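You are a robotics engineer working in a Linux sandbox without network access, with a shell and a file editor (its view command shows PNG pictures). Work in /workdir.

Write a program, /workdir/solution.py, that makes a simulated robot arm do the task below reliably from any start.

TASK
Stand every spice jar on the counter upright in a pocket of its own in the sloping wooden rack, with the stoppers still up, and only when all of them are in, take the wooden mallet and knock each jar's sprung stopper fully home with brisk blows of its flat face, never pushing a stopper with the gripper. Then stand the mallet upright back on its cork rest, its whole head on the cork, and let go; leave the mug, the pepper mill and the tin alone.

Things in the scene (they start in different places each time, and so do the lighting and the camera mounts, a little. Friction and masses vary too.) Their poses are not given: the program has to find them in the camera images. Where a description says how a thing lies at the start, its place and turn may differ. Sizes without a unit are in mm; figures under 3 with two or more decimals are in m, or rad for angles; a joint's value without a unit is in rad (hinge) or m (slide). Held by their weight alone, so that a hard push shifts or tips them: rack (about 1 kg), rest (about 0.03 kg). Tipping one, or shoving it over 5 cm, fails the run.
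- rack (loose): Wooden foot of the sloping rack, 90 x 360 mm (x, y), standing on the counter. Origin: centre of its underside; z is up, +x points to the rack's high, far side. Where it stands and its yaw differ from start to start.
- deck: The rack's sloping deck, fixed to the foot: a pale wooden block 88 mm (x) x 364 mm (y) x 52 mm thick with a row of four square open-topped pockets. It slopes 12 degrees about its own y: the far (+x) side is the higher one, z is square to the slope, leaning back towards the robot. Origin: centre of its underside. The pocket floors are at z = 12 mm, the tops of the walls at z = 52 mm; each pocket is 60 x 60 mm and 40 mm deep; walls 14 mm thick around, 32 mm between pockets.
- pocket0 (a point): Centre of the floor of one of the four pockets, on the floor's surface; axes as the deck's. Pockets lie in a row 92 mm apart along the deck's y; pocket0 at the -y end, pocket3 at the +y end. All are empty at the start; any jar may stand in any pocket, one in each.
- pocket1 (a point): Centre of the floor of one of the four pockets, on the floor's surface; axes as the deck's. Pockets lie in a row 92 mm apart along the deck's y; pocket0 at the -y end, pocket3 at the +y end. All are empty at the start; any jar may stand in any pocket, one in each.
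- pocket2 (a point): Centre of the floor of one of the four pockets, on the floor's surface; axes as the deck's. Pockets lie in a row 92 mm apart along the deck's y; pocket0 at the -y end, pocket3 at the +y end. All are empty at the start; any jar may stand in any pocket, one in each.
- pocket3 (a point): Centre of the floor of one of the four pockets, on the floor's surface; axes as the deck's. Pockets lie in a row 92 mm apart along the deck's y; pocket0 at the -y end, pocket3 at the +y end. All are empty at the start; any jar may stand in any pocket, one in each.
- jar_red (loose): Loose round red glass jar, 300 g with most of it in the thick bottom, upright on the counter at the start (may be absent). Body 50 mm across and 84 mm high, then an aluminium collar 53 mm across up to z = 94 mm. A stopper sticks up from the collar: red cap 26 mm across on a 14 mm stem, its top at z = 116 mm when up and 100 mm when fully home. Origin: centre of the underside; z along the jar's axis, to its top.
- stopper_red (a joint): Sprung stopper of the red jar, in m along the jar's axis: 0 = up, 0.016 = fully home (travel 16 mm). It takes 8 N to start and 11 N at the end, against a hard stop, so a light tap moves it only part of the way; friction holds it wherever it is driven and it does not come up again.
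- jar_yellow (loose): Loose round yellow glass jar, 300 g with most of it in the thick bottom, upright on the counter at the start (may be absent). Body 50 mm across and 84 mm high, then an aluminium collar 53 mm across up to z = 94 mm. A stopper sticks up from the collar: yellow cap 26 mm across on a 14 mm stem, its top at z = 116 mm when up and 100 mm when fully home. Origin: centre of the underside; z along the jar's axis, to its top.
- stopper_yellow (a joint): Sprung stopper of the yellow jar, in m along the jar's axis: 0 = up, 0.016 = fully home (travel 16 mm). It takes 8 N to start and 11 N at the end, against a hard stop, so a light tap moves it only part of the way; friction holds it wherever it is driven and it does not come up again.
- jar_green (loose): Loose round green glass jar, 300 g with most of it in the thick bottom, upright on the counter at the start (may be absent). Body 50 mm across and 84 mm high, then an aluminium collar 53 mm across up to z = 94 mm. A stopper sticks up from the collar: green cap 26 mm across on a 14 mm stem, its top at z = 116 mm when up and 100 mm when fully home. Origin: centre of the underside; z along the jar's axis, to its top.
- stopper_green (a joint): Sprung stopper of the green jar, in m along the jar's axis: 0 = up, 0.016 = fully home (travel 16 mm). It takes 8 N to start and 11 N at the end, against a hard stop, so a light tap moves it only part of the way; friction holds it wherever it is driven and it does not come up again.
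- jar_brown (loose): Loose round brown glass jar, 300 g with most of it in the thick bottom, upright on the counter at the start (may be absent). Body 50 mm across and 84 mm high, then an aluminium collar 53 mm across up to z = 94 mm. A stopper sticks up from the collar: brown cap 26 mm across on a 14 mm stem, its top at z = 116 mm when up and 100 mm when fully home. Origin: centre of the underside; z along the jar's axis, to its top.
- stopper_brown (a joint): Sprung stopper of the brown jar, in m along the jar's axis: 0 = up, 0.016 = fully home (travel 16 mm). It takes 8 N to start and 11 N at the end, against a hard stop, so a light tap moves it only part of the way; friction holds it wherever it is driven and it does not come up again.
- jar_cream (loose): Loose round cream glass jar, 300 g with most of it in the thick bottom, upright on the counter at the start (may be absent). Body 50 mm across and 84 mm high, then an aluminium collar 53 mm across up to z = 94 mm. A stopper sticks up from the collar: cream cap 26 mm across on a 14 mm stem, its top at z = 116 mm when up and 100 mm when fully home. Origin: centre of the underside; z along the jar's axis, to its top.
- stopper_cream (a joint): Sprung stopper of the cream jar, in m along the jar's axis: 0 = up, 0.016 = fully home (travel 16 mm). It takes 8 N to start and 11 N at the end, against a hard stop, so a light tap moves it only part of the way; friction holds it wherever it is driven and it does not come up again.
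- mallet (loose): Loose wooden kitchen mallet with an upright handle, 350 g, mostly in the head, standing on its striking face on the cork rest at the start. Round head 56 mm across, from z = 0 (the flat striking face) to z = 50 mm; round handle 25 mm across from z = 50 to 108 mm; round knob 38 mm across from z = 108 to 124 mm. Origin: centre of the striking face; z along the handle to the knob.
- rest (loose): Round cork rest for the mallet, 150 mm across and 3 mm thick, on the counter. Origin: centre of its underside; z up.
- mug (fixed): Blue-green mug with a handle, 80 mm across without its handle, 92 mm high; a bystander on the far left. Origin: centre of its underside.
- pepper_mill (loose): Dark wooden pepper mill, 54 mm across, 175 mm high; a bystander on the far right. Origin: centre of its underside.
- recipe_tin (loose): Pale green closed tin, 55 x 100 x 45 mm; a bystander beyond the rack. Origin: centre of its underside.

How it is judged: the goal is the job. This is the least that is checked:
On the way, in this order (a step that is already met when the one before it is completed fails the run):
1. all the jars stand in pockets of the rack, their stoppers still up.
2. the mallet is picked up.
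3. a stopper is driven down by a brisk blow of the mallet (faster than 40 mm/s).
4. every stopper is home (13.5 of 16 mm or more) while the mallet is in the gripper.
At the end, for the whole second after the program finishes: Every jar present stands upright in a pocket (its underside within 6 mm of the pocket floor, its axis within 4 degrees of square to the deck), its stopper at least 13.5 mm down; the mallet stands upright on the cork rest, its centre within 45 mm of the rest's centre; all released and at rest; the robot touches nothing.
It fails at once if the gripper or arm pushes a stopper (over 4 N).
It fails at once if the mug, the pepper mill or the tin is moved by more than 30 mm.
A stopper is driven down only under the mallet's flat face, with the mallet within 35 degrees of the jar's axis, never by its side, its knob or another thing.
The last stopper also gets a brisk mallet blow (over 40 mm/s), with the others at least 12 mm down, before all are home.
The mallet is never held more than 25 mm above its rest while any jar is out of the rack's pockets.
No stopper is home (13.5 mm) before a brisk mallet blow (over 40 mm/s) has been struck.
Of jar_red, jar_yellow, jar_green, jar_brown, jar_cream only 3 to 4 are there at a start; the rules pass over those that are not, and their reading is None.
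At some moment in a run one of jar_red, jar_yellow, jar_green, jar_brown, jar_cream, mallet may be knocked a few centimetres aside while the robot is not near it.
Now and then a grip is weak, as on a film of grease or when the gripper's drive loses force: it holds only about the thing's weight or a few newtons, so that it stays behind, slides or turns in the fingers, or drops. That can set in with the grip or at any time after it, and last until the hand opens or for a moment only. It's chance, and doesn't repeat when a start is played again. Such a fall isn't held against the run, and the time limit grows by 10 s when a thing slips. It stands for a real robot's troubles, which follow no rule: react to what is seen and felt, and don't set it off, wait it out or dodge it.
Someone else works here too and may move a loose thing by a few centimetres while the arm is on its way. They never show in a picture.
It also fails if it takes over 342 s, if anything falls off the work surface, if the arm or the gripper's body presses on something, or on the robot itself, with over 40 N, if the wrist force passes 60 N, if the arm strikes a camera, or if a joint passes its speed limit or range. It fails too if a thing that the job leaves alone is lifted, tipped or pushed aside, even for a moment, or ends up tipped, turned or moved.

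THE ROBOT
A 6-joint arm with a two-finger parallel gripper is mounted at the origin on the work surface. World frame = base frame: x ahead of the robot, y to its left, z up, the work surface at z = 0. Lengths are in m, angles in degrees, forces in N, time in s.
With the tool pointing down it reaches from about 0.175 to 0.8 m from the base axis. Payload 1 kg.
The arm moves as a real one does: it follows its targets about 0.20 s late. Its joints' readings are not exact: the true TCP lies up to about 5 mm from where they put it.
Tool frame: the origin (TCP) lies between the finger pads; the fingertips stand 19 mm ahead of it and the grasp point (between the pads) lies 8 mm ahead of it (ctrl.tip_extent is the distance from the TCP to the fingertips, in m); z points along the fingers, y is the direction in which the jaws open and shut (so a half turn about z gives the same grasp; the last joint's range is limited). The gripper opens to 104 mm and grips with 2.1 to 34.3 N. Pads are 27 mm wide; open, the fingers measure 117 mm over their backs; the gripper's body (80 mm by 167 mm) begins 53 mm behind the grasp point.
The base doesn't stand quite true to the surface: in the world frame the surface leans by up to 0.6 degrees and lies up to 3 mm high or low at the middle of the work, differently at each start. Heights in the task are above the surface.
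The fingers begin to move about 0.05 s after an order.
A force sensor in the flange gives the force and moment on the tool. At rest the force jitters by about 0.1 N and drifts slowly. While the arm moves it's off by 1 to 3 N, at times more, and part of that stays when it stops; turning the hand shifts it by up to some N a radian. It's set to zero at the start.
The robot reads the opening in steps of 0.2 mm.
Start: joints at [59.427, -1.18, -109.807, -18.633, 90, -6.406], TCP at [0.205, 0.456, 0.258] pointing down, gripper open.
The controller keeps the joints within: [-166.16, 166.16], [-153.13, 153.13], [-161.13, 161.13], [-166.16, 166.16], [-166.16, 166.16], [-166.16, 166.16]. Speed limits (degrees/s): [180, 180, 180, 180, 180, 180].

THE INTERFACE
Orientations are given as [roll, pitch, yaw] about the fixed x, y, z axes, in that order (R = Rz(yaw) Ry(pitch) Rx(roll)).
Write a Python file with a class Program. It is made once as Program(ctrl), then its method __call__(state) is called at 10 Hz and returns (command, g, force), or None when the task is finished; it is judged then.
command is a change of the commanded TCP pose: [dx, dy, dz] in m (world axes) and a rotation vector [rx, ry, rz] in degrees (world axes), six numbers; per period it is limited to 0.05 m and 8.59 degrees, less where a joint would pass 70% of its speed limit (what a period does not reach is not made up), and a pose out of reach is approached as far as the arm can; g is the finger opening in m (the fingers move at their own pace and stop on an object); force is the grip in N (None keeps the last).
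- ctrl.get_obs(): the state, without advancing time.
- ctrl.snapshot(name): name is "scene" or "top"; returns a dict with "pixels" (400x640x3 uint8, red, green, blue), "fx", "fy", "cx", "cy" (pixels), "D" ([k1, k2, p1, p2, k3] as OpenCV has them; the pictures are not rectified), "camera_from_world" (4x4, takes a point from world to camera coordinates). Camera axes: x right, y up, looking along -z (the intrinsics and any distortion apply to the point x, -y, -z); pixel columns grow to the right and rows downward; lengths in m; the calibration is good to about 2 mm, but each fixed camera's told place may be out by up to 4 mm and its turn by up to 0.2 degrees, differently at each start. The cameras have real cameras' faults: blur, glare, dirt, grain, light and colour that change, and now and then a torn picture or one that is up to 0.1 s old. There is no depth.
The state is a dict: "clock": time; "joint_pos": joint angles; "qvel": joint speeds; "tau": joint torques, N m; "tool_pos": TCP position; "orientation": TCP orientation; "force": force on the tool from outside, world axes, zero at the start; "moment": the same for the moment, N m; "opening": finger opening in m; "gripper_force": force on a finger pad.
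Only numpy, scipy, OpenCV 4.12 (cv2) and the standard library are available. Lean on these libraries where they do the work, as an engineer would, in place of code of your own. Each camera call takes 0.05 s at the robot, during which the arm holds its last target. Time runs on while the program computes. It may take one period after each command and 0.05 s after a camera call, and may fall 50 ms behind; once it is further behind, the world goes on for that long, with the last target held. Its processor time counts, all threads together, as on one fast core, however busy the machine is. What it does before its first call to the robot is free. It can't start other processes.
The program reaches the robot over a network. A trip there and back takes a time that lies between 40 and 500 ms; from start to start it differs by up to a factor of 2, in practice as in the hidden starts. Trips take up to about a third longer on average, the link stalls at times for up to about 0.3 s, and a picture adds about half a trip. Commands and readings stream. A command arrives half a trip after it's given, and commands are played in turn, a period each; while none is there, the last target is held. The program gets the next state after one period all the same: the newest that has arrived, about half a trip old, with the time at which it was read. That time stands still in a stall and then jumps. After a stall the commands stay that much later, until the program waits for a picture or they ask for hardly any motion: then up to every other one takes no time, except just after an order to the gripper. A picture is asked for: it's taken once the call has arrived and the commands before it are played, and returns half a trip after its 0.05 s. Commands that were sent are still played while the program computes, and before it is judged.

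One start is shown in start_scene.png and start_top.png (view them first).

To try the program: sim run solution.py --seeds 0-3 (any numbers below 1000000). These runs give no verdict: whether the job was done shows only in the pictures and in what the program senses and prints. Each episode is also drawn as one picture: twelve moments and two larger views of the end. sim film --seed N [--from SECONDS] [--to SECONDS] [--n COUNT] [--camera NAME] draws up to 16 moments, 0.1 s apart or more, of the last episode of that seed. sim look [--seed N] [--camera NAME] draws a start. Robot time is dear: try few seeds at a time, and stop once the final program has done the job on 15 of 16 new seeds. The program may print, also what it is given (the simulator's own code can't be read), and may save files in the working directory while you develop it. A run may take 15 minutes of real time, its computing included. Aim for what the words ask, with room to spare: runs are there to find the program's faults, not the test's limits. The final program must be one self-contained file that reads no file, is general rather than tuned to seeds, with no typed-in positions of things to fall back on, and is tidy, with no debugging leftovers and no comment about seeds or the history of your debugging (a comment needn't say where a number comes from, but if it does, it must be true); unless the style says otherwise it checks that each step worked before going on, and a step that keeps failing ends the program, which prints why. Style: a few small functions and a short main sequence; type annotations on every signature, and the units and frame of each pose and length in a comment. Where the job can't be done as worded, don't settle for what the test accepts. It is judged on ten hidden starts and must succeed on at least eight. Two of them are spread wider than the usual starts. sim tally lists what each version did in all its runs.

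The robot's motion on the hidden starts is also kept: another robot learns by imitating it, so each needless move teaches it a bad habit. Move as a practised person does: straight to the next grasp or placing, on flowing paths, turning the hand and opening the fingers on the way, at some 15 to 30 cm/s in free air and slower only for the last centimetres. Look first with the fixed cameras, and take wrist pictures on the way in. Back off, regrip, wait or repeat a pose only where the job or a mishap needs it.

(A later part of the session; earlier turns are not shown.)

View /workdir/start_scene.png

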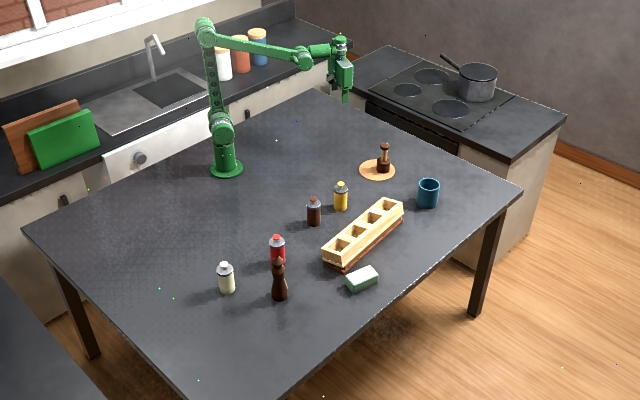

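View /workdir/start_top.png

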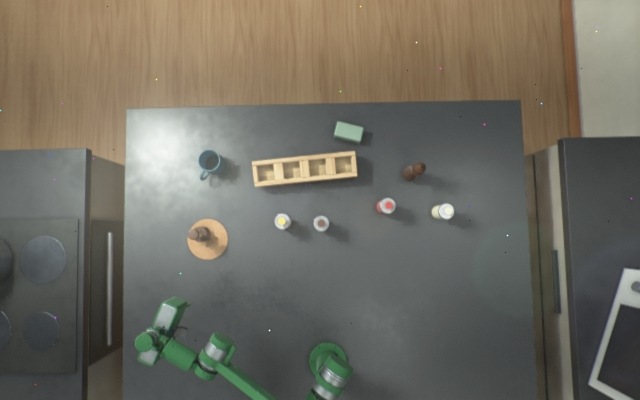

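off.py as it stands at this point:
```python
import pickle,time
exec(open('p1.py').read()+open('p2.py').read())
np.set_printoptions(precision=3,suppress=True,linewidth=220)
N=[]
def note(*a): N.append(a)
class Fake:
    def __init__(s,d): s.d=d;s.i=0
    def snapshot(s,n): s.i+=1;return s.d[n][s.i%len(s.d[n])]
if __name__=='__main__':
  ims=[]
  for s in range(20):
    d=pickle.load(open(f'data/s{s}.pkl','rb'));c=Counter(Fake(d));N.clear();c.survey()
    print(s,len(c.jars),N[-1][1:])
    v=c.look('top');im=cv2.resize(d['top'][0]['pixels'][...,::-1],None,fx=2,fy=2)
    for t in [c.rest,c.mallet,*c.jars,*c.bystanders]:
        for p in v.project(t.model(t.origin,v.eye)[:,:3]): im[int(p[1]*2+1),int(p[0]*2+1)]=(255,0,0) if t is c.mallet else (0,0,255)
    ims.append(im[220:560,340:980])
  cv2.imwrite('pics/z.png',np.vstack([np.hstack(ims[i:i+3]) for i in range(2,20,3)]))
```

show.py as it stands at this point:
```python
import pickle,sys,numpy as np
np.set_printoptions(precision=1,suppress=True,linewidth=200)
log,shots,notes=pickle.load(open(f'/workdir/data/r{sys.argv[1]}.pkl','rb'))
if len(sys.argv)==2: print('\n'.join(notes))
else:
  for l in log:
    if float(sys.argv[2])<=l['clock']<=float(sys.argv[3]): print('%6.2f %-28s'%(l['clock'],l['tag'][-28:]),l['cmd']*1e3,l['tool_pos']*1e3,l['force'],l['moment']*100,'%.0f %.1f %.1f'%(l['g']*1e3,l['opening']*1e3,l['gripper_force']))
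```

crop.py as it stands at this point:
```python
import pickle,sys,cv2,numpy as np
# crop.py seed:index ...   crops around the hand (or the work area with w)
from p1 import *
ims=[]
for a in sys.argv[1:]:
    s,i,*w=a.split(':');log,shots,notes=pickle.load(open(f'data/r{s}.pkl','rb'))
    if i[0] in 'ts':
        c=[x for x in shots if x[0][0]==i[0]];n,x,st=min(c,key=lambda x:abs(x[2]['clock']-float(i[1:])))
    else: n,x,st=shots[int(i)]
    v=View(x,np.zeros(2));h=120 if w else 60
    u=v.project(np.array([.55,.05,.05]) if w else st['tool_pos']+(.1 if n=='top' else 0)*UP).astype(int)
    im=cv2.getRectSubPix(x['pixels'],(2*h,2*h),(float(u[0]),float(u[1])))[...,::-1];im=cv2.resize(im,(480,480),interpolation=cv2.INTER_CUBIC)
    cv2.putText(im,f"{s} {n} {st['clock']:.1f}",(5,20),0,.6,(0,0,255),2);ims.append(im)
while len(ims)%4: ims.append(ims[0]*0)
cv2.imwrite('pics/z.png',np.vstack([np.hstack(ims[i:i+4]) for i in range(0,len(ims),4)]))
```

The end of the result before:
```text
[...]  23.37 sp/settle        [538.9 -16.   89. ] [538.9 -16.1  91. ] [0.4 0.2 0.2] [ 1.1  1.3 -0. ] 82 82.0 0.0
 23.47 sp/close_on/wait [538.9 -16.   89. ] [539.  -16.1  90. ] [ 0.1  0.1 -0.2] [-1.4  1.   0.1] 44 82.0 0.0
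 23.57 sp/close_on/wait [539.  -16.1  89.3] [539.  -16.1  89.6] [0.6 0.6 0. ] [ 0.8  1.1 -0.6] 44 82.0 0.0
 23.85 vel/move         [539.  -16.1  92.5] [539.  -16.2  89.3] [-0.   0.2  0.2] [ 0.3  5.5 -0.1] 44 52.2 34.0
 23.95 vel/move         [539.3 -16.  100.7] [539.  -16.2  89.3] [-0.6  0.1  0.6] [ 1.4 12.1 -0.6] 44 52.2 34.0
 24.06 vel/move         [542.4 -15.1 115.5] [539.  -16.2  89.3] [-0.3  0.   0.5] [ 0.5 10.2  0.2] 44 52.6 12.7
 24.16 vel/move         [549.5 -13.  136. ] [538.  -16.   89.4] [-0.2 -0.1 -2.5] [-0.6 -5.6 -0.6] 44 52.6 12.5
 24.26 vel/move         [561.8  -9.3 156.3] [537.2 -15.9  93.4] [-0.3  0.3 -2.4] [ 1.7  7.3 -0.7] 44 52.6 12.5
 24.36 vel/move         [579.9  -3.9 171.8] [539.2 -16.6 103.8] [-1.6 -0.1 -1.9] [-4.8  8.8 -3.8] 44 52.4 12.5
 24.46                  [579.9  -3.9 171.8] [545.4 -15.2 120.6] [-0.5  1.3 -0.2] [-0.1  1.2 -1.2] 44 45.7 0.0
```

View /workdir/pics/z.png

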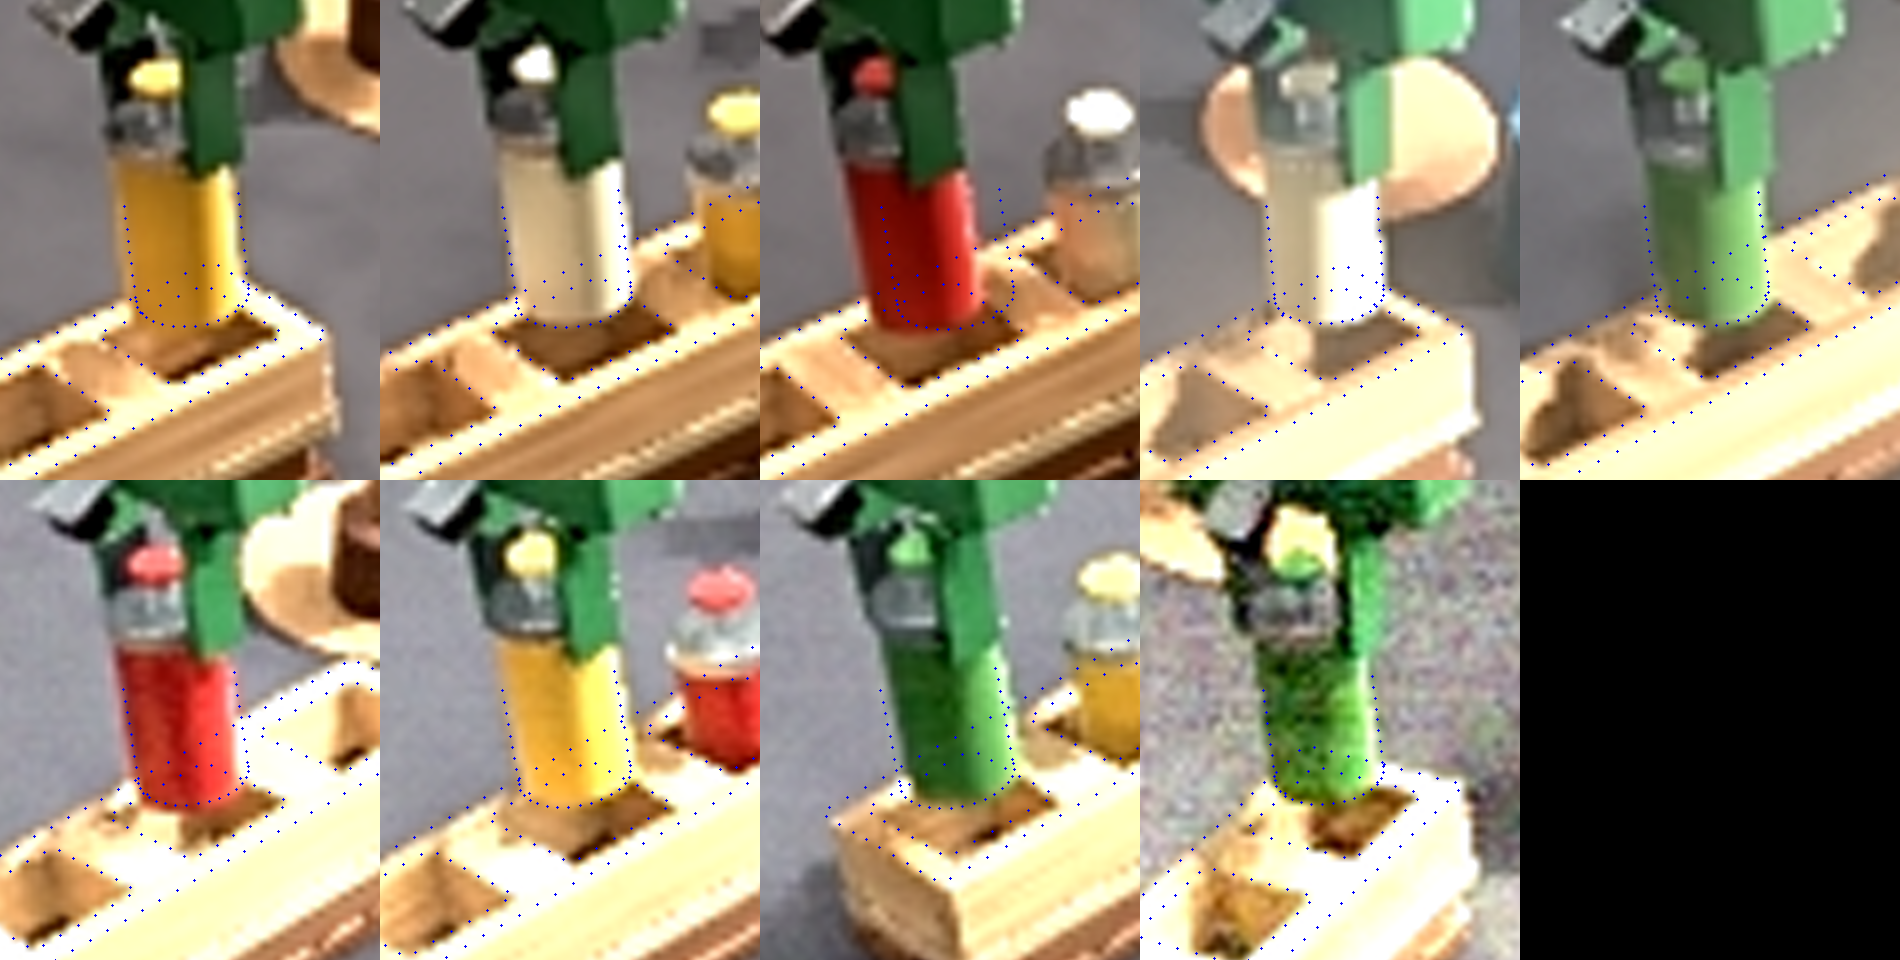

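```bash
cd /workdir; cat > t7.py <<'E'
from off import *
import glob
def out(w,l,behind=.147,sides=(-1,1)):
    parts=[]
    for side in sides:
        c=[(side*x,side*y,-behind) for x,y in((-w,.04),(-w,l),(w,l),(w,.04))]
        parts+=[segment(a,b,.002) for a,b in zip(c,c[1:])]
    return np.vstack(parts)
rows=[];ims=[]
for s in (4,6,7,8,9,10,11,12,13,14):
    log,shots,notes=pickle.load(open(f'data/r{s}.pkl','rb'))
    for n,x,st in shots[4:]:
        if n!='top' or np.abs(st['qvel']).max()>3: continue
        v=View(x,np.zeros(2));R=Rotation.from_euler('xyz',st['orientation'],degrees=True).as_matrix();p=st['tool_pos']
        res=[]
        for pal in([1,-1,1],[1,-2,1]):
          pal=np.array([pal],float);slope=cv2.merge([cv2.transform(v.dx,pal),cv2.transform(v.dy,pal)])
          # edge profiles in tool frame
          mv=grid(.014,.014,.001);o=placed(out(.018,.0775),p,R)
          val,t=v.sample(slope,o,mv,True);inw=np.sum(val.reshape(len(mv),-1,2)*(t[:,::-1]*(1,-1)),2)
          sc=np.sqrt(inw.clip(0)).mean(1);h=p+mv[sc.argmax()]
          def edge(a,b,d):
              e=placed(segment(a,b,.002),h,R);k=np.arange(-.005,.005,.0001);m=np.outer(k,R@d)
              val,t=v.sample(slope,e,m,True);q=np.sum(val.reshape(len(m),-1,2)*(t[:,::-1]*(1,-1)),2).mean(1);return k[q.argmax()]*1e3,q.max()
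          z=-.147;w,l=.018,.0775
          E=[edge((-w,.045,z),(-w,l-.005,z),[-1,0,0]),edge((w,l-.005,z),(w,.045,z),[1,0,0]),edge((-w+.005,l,z),(w-.005,l,z),[0,1,0]),edge((w-.005,-l,z),(-w+.005,-l,z),[0,-1,0])]
          res.append(np.r_[(h-p)[:2]*1e3,(E[0][0]+E[1][0])/2,(E[2][0]+E[3][0])/2,E[2][1],E[3][1],sc.max()])
        print(s,'%5.1f'%st['clock'],*[np.array2string(r,precision=1,formatter={'float':'{:5.1f}'.format}) for r in res])
E
python3 t7.py; python3 crop.py 11:t45.5 11:t25.7 9:t7.3 6:t7.7
```

View /workdir/pics/z.png

```text
4   1.7 [ -1.0   0.0   2.6   0.9  36.0  28.9   4.9] [ -1.0   1.0  -0.5   0.2  14.0  15.3   3.3]
4   7.3 [ -3.0   0.0   1.6   0.5  40.6  -1.6   3.9] [ -5.0  -1.0  -1.0  -1.2  12.7  -0.9   1.8]
4  14.4 [ -3.0  -1.0   1.4   2.2  42.8  -1.0   3.6] [ -4.0  -1.0  -1.2  -2.0  13.1  -0.3   1.7]
4  20.9 [ -4.0  -2.0   0.8   3.0  51.0   0.1   3.3] [ -5.0  -1.0  -0.5   2.8  11.4  -1.2   1.7]
4  26.0 [ -4.0  -1.0   1.1   0.3  39.0   6.7   4.1] [ -5.0   1.0   0.0  -1.3   9.2  -2.2   2.4]
4  27.9 [ -4.0  -1.0   1.2   0.9  47.7  -0.1   3.5] [ -5.0   1.0   0.1  -2.3   9.8  -1.6   2.0]
4  33.8 [ -2.0   0.0   1.9   0.3  31.6  20.8   4.5] [ -2.0   0.0  -1.1  -0.7  11.1   3.5   2.4]
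4  36.3 [ -3.0   0.0   1.4   0.1  37.4  -1.6   3.9] [ -4.0  -1.0  -0.5  -2.2  12.4  -0.3   1.9]
6   1.8 [ -3.0  -4.0   2.2   3.2  68.1  12.2   4.6] [ -4.0  -2.0   1.7   2.4  19.0   4.9   2.7]
6   7.8 [ -1.0  -2.0   0.6   1.7  56.3   0.7   3.2] [ -4.0  -1.0  -0.6   3.0  19.9   2.4   2.0]
6  15.2 [  2.0  -2.0   0.5  -1.8  56.6   3.1   3.3] [ -2.0  -1.0  -0.6  -2.0  16.7   1.7   2.1]
6  22.3 [  0.0  -3.0   1.7   1.1  58.2   3.4   4.1] [  0.0  -2.0   0.3  -2.6  16.1   2.7   2.3]
7   1.6 [ -3.0  -4.0   3.2   2.3  62.5  44.0   5.9] [ -3.0  -2.0   1.5   0.8  20.7  19.9   4.0]
7   6.6 [ -1.0  -2.0   1.8   0.7  45.4  -1.6   3.8] [ -3.0  -2.0  -0.8  -1.1  17.1  -0.8   2.1]
7  13.4 [ -1.0  -2.0   0.8   3.0  44.1  -1.0   3.4] [ -2.0  -2.0  -1.0   2.6  16.4   0.1   2.0]
7  18.4 [ -1.0  -2.0   0.8   1.0  40.5  21.8   4.9] [ -1.0  -1.0  -0.8   0.1  13.1  12.0   3.3]
7  20.1 [ -1.0  -3.0   1.6  -1.3  50.0   0.5   3.5] [ -2.0  -1.0   0.2  -2.2  15.4  -2.5   2.3]
7  26.8 [ -2.0   0.0   3.4   2.0  44.3  41.2   5.4] [ -2.0   0.0   1.3   0.5  15.2  14.8   3.5]
7  29.4 [ -2.0  -2.0   1.7   3.0  42.6  -1.4   3.7] [ -3.0  -2.0  -0.3  -2.1  17.9   0.0   2.3]
8   1.7 [ -1.0   0.0   2.3   1.5  53.9  40.8   5.8] [  0.0   0.0  -0.1   0.8  14.4  14.8   3.2]
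8   7.8 [  2.0   1.0   2.6   2.6  38.7  -0.6   3.5] [  0.0  -1.0  -0.4   2.6  13.9   1.1   2.1]
8  13.5 [  0.0  -2.0   0.9   0.6  32.4  12.9   4.0] [ -1.0   0.0  -0.2  -0.4   9.1  -0.8   2.5]
8  15.9 [  1.0  -2.0   1.5   3.0  34.2  -0.0   2.8] [  0.0  -2.0  -0.9  -2.0  13.7   0.1   1.9]
8  21.8 [  0.0  -3.0   1.3   1.0  40.0  22.8   5.0] [  0.0  -1.0   0.0  -0.6   9.9   4.3   2.9]
8  24.4 [  1.0  -2.0   0.6  -1.1  34.0   0.3   2.6] [ -1.0  -1.0  -1.1   1.9  12.4  -0.4   1.7]
8  31.2 [ -1.0  -4.0   2.2   1.2  25.6  18.9   4.3] [ -1.0  -2.0   0.4  -0.6   8.0   4.8   2.8]
8  33.9 [  1.0  -3.0   1.0  -0.3  34.7   0.7   3.1] [ -1.0  -2.0  -0.3  -1.9  11.3  -0.5   1.9]
8  39.7 [  1.0   1.0   2.2   0.8  42.7  19.1   5.1] [  1.0   0.0  -0.8  -0.6   9.7   1.0   2.0]
8  42.1 [  2.0   1.0   2.4   1.4  36.1  -0.9   3.1] [  1.0  -1.0  -0.1  -2.3  15.1   1.3   2.1]
9   1.6 [  6.0   1.0   2.6   1.8  37.0  29.6   5.1] [  6.0   3.0   0.5   1.2  22.8  22.7   4.0]
9   7.3 [  6.0   1.0   0.7  -2.6  23.1  -1.2   2.4] [  5.0   2.0   0.1  -2.1  14.5  -1.7   1.7]
9  12.8 [  5.0   0.0   1.3   1.0  37.6  21.9   4.5] [  5.0   2.0  -0.1  -0.5  17.2   3.4   3.2]
9  14.8 [  5.0  -1.0   0.5   0.8  32.2   5.1   3.1] [  4.0   2.0  -0.4   1.7  19.6   0.9   1.8]
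9  20.6 [  4.0   0.0   2.0   1.3  30.6  33.8   5.7] [  5.0   2.0   0.7  -0.8  14.1  10.0   4.0]
9  23.3 [  5.0   0.0   1.3   1.2  32.2   5.8   3.9] [  5.0   1.0   0.6  -0.0  15.8  -0.7   2.4]
10   1.6 [  1.0   0.0   2.7   1.9  54.8  34.4   5.4] [  1.0   1.0   0.2   0.5  19.6  18.5   3.7]
10   5.2 [  1.0   0.0   1.4   0.2  33.0   2.8   4.0] [  0.0   0.0  -1.3  -1.1  13.3  -0.8   1.9]
10   7.3 [  1.0  -2.0   1.7  -0.5  39.7  -1.5   3.8] [  0.0  -3.0  -0.7  -2.1  17.9  -0.8   2.2]
10  12.0 [ -1.0  -1.0   1.4   2.6  22.0  -0.6   3.1] [ -1.0   0.0  -1.3  -2.1  10.3  -0.5   1.7]
10  13.7 [  0.0  -1.0   1.2  -0.4  43.0  -0.0   3.4] [  0.0  -1.0  -0.9  -2.3  16.6   0.2   2.0]
10  19.5 [ -2.0  -2.0   1.6   0.7  31.9  22.3   4.4] [ -2.0   0.0   0.3  -0.9  11.3   1.9   2.9]
10  21.7 [  0.0  -3.0   1.8   0.4  54.7   0.3   3.6] [ -1.0  -2.0   0.9  -2.2  14.7  -2.0   2.2]
10  27.9 [  1.0   1.0   2.5   1.6  46.0  28.6   5.0] [  1.0   1.0  -0.4   0.0  18.1   6.7   3.0]
10  30.0 [  1.0  -1.0   1.6   0.4  38.5  -0.2   4.0] [  0.0  -2.0  -0.4  -1.0  19.4  -0.2   2.4]
11   1.7 [ -5.0  -1.0   2.5   1.3  26.7  19.8   4.2] [ -6.0   1.0  -0.5   0.5  15.6  16.0   3.4]
11   7.0 [ -4.0   0.0   1.2  -0.1  28.1  -0.4   2.9] [ -5.0   0.0  -0.8  -0.5  15.2   0.2   1.9]
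11  25.9 [ -4.0  -1.0   0.3   0.8  34.4  -0.5   2.6] [ -5.0   0.0  -0.6  -1.1  13.8   0.0   1.7]
11  43.4 [ -4.0  -3.0   2.9   1.5  24.8  17.3   3.7] [ -4.0  -2.0   1.8  -0.2  11.4  -0.1   2.6]
11  45.7 [  5.0  11.0   2.8  -4.4  15.1   2.4   2.3] [ -3.0  -2.0   1.1   2.8  14.4   0.3   1.5]
12   1.7 [  2.0   1.0   1.8   2.0  49.7  31.0   5.3] [  2.0   2.0  -0.3   1.9  28.1  17.9   3.7]
12   5.3 [  4.0   3.0   2.0   2.5  55.6  13.3   4.8] [  2.0   2.0  -0.6   0.2  13.9   1.3   2.6]
12   7.2 [  1.0   2.0   1.6   1.4  23.8   3.5   4.0] [  1.0   2.0  -0.5   0.4  13.9   0.9   2.4]
12  27.3 [ 13.0   1.0   1.5  -2.3  36.8   6.5   3.4] [  1.0   2.0  -1.0   2.2  18.2   0.2   1.9]
13   1.5 [  2.0   1.0   2.1   2.1  37.5  18.7   4.2] [  1.0   2.0  -0.7   1.1  11.8  12.5   3.0]
13   5.9 [  2.0   1.0   0.7   1.9  30.5  31.4   4.9] [  2.0   1.0  -1.3  -0.3   8.8   9.5   2.8]
13   8.2 [  2.0   0.0   0.7   2.5  28.8   0.6   2.6] [  2.0   1.0  -1.1   3.0  12.0   1.2   1.6]
13  25.7 [  2.0  -1.0   1.4   0.6  29.1  12.7   4.2] [  2.0   1.0  -0.2  -0.3   8.9  -0.2   2.5]
13  28.2 [  2.0   1.0   0.3  -2.2  33.1   0.3   2.7] [  2.0   1.0  -1.8   0.0  14.9  -0.1   1.6]
13  48.2 [  2.0   0.0   1.0  -2.4  35.1   1.1   3.0] [  2.0   1.0  -0.2  -2.2  11.5   1.2   1.9]
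14   1.6 [ -4.0   3.0   1.9   1.7  45.5  32.5   5.3] [ -4.0   4.0  -0.5   1.1  20.1  17.1   3.6]
14   6.8 [ -1.0   4.0   1.9  -2.5  27.0   0.6   3.2] [ -2.0   4.0  -0.7  -2.4  13.3   0.6   1.9]
14  23.8 [ -2.0   2.0   3.5  -0.9  24.2   1.8   3.3] [ -2.0   3.0  -1.1  -0.6  11.4  -1.8   2.2]
```

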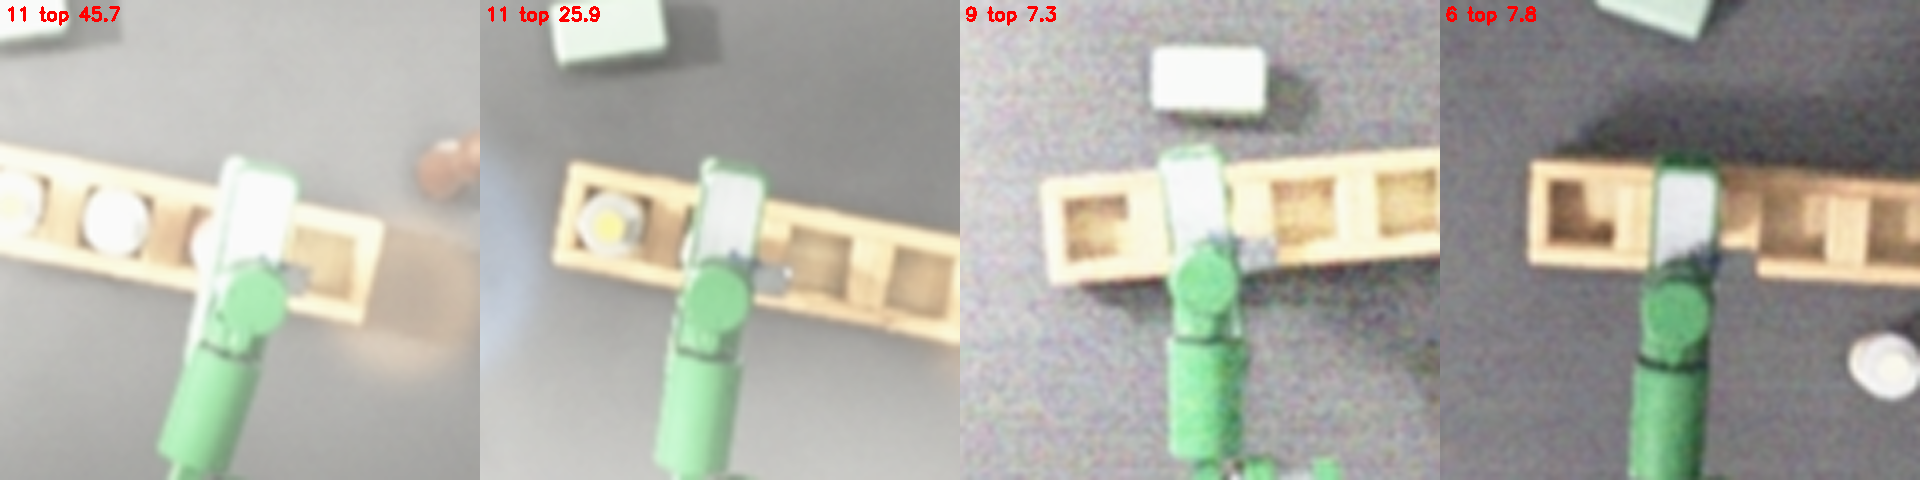

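```bash
cd /workdir; python3 - <<'E'
import pickle,glob,cv2,numpy as np
n=0;out=[]
for f in sorted(glob.glob('data/r*.pkl')):
    log,shots,notes=pickle.load(open(f,'rb'))
    for cam in('top','scene'):
        S=[(x['pixels'],st['clock']) for c,x,st in shots if c==cam]
        G=[cv2.GaussianBlur(p.mean(2).astype('f4'),(0,0),2) for p,_ in S];G=[g/g.mean() for g in G];ref=np.median(G,0)
        for g,(p,t) in zip(G,S):
            d=np.abs(g-ref)[:,np.r_[0:110,540:640]].mean(1);n+=1
            out.append((d.max(),f,cam,t,d.argmax(),p))
out.sort(key=lambda o:-o[0]);print(n)
for o in out[:12]: print(o[:5])
cv2.imwrite('pics/z.png',np.vstack([np.hstack([o[5] for o in out[i:i+3]]) for i in(0,3)])[...,::-1])
E
python3 show.py 12 26.5 29 | cut -c1-7,20-
```

View /workdir/pics/z.png

```text
183
(np.float32(0.26937896), 'data/r14.pkl', 'scene', 22.2667, np.int64(66))
(np.float32(0.21179298), 'data/r14.pkl', 'top', 5.0167, np.int64(120))
(np.float32(0.18382505), 'data/r11.pkl', 'top', 0.4667, np.int64(29))
(np.float32(0.18070768), 'data/r14.pkl', 'top', 0.4917, np.int64(82))
(np.float32(0.17699268), 'data/r11.pkl', 'top', 45.6833, np.int64(38))
(np.float32(0.17600605), 'data/r14.pkl', 'top', 23.7583, np.int64(58))
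(np.float32(0.16889362), 'data/r14.pkl', 'top', 0.3167, np.int64(146))
(np.float32(0.13739279), 'data/r14.pkl', 'scene', 0.6667, np.int64(181))
(np.float32(0.12697557), 'data/r4.pkl', 'scene', 17.8917, np.int64(200))
(np.float32(0.12670913), 'data/r8.pkl', 'top', 38.325, np.int64(216))
(np.float32(0.12641937), 'data/r11.pkl', 'top', 43.4417, np.int64(324))
(np.float32(0.12385599), 'data/r14.pkl', 'top', 0.1333, np.int64(0))
 26.50 vel/move         [602.5  17.2 181.6] [572.7  21.1 180.1] [-1.7  0.5 -3.4] [1.9 9.4 4.7] 44 52.2 34.0
 26.60 vel/move         [606.3  16.9 181.5] [580.2  20.3 179.9] [-0.9  0.4 -2.8] [ 2.1 12.7  3.1] 44 52.2 34.0
 26.70 vel/move         [607.8  16.7 181.4] [587.7  19.6 179.7] [-2.   1.  -2.4] [ 2.1 12.1  4.1] 44 52.2 34.0
 26.80 tle              [607.8  16.7 181.4] [594.4  19.  179.5] [-0.5  0.  -4.1] [ 0.5 12.6  2.2] 44 52.2 34.0
 26.90 tle              [607.8  16.7 181.4] [599.4  18.5 179.3] [-0.2 -1.  -3.3] [ 5.9 19.1  4.6] 44 52.2 34.0
 27.00 tle              [607.8  16.7 181.4] [602.8  18.2 179.1] [-0.5  0.5 -3.7] [ 1.1 17.7  0.1] 44 52.2 34.0
 27.10 er/move          [607.1  17.5 179.7] [604.5  18.  179.2] [-0.7  0.9 -4.4] [ 2.2 20.8 -0.3] 44 52.2 34.0
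 27.56 er/move          [607.8  17.4 178. ] [607.4  17.3 181. ] [-0.7 -0.  -4.1] [ 3.  22.9  0.8] 44 52.2 34.0
 27.66 er/move          [608.8  17.3 175.4] [607.6  17.3 181. ] [-1.   0.1 -4. ] [ 4.8 24.1  1.3] 44 52.2 34.0
 27.76 er/move          [609.7  17.3 172.3] [607.9  17.2 180.7] [-1.4  0.2 -3.8] [ 3.7 21.9  2.5] 44 52.2 34.0
 27.85 er/move          [610.3  17.2 169.3] [608.4  17.2 179.8] [-0.9  0.6 -3.7] [ 1.5 23.1 -0.5] 44 52.2 34.0
 27.95 er/move          [610.9  17.1 166.4] [609.1  17.2 178. ] [-1.5 -0.2 -3.7] [ 4.3 22.9  2. ] 44 52.2 34.0
 28.06 er/move          [611.6  17.  163.5] [610.   17.1 175.2] [-0.5 -1.  -3.4] [ 7.4 27.2  6.9] 44 52.2 34.0
 28.16 er/move          [612.2  16.9 160.5] [610.7  17.1 172.5] [-0.9  0.6 -3.2] [ 4.6 25.8  0.8] 44 52.2 34.0
 28.26 er/move          [612.8  16.8 157.6] [611.5  17.  169.9] [-0.7  0.1 -2.8] [ 5.4 26.5 -0.5] 44 52.2 34.0
 28.36 er/move          [613.4  16.8 154.7] [612.3  17.  167.2] [-0.7 -0.6 -3.6] [ 5.9 24.5  3.6] 44 52.2 34.0
 28.46 er/move          [614.   16.7 151.7] [613.1  16.9 164.6] [-0.7 -0.1 -3.2] [ 5.5 25.4  2.1] 44 52.2 34.0
 28.56                  [614.   16.7 151.7] [614.8  17.1 164.2] [-4.7  0.1  5.4] [ 5.3 68.8 -1.9] 44 52.2 34.0
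```

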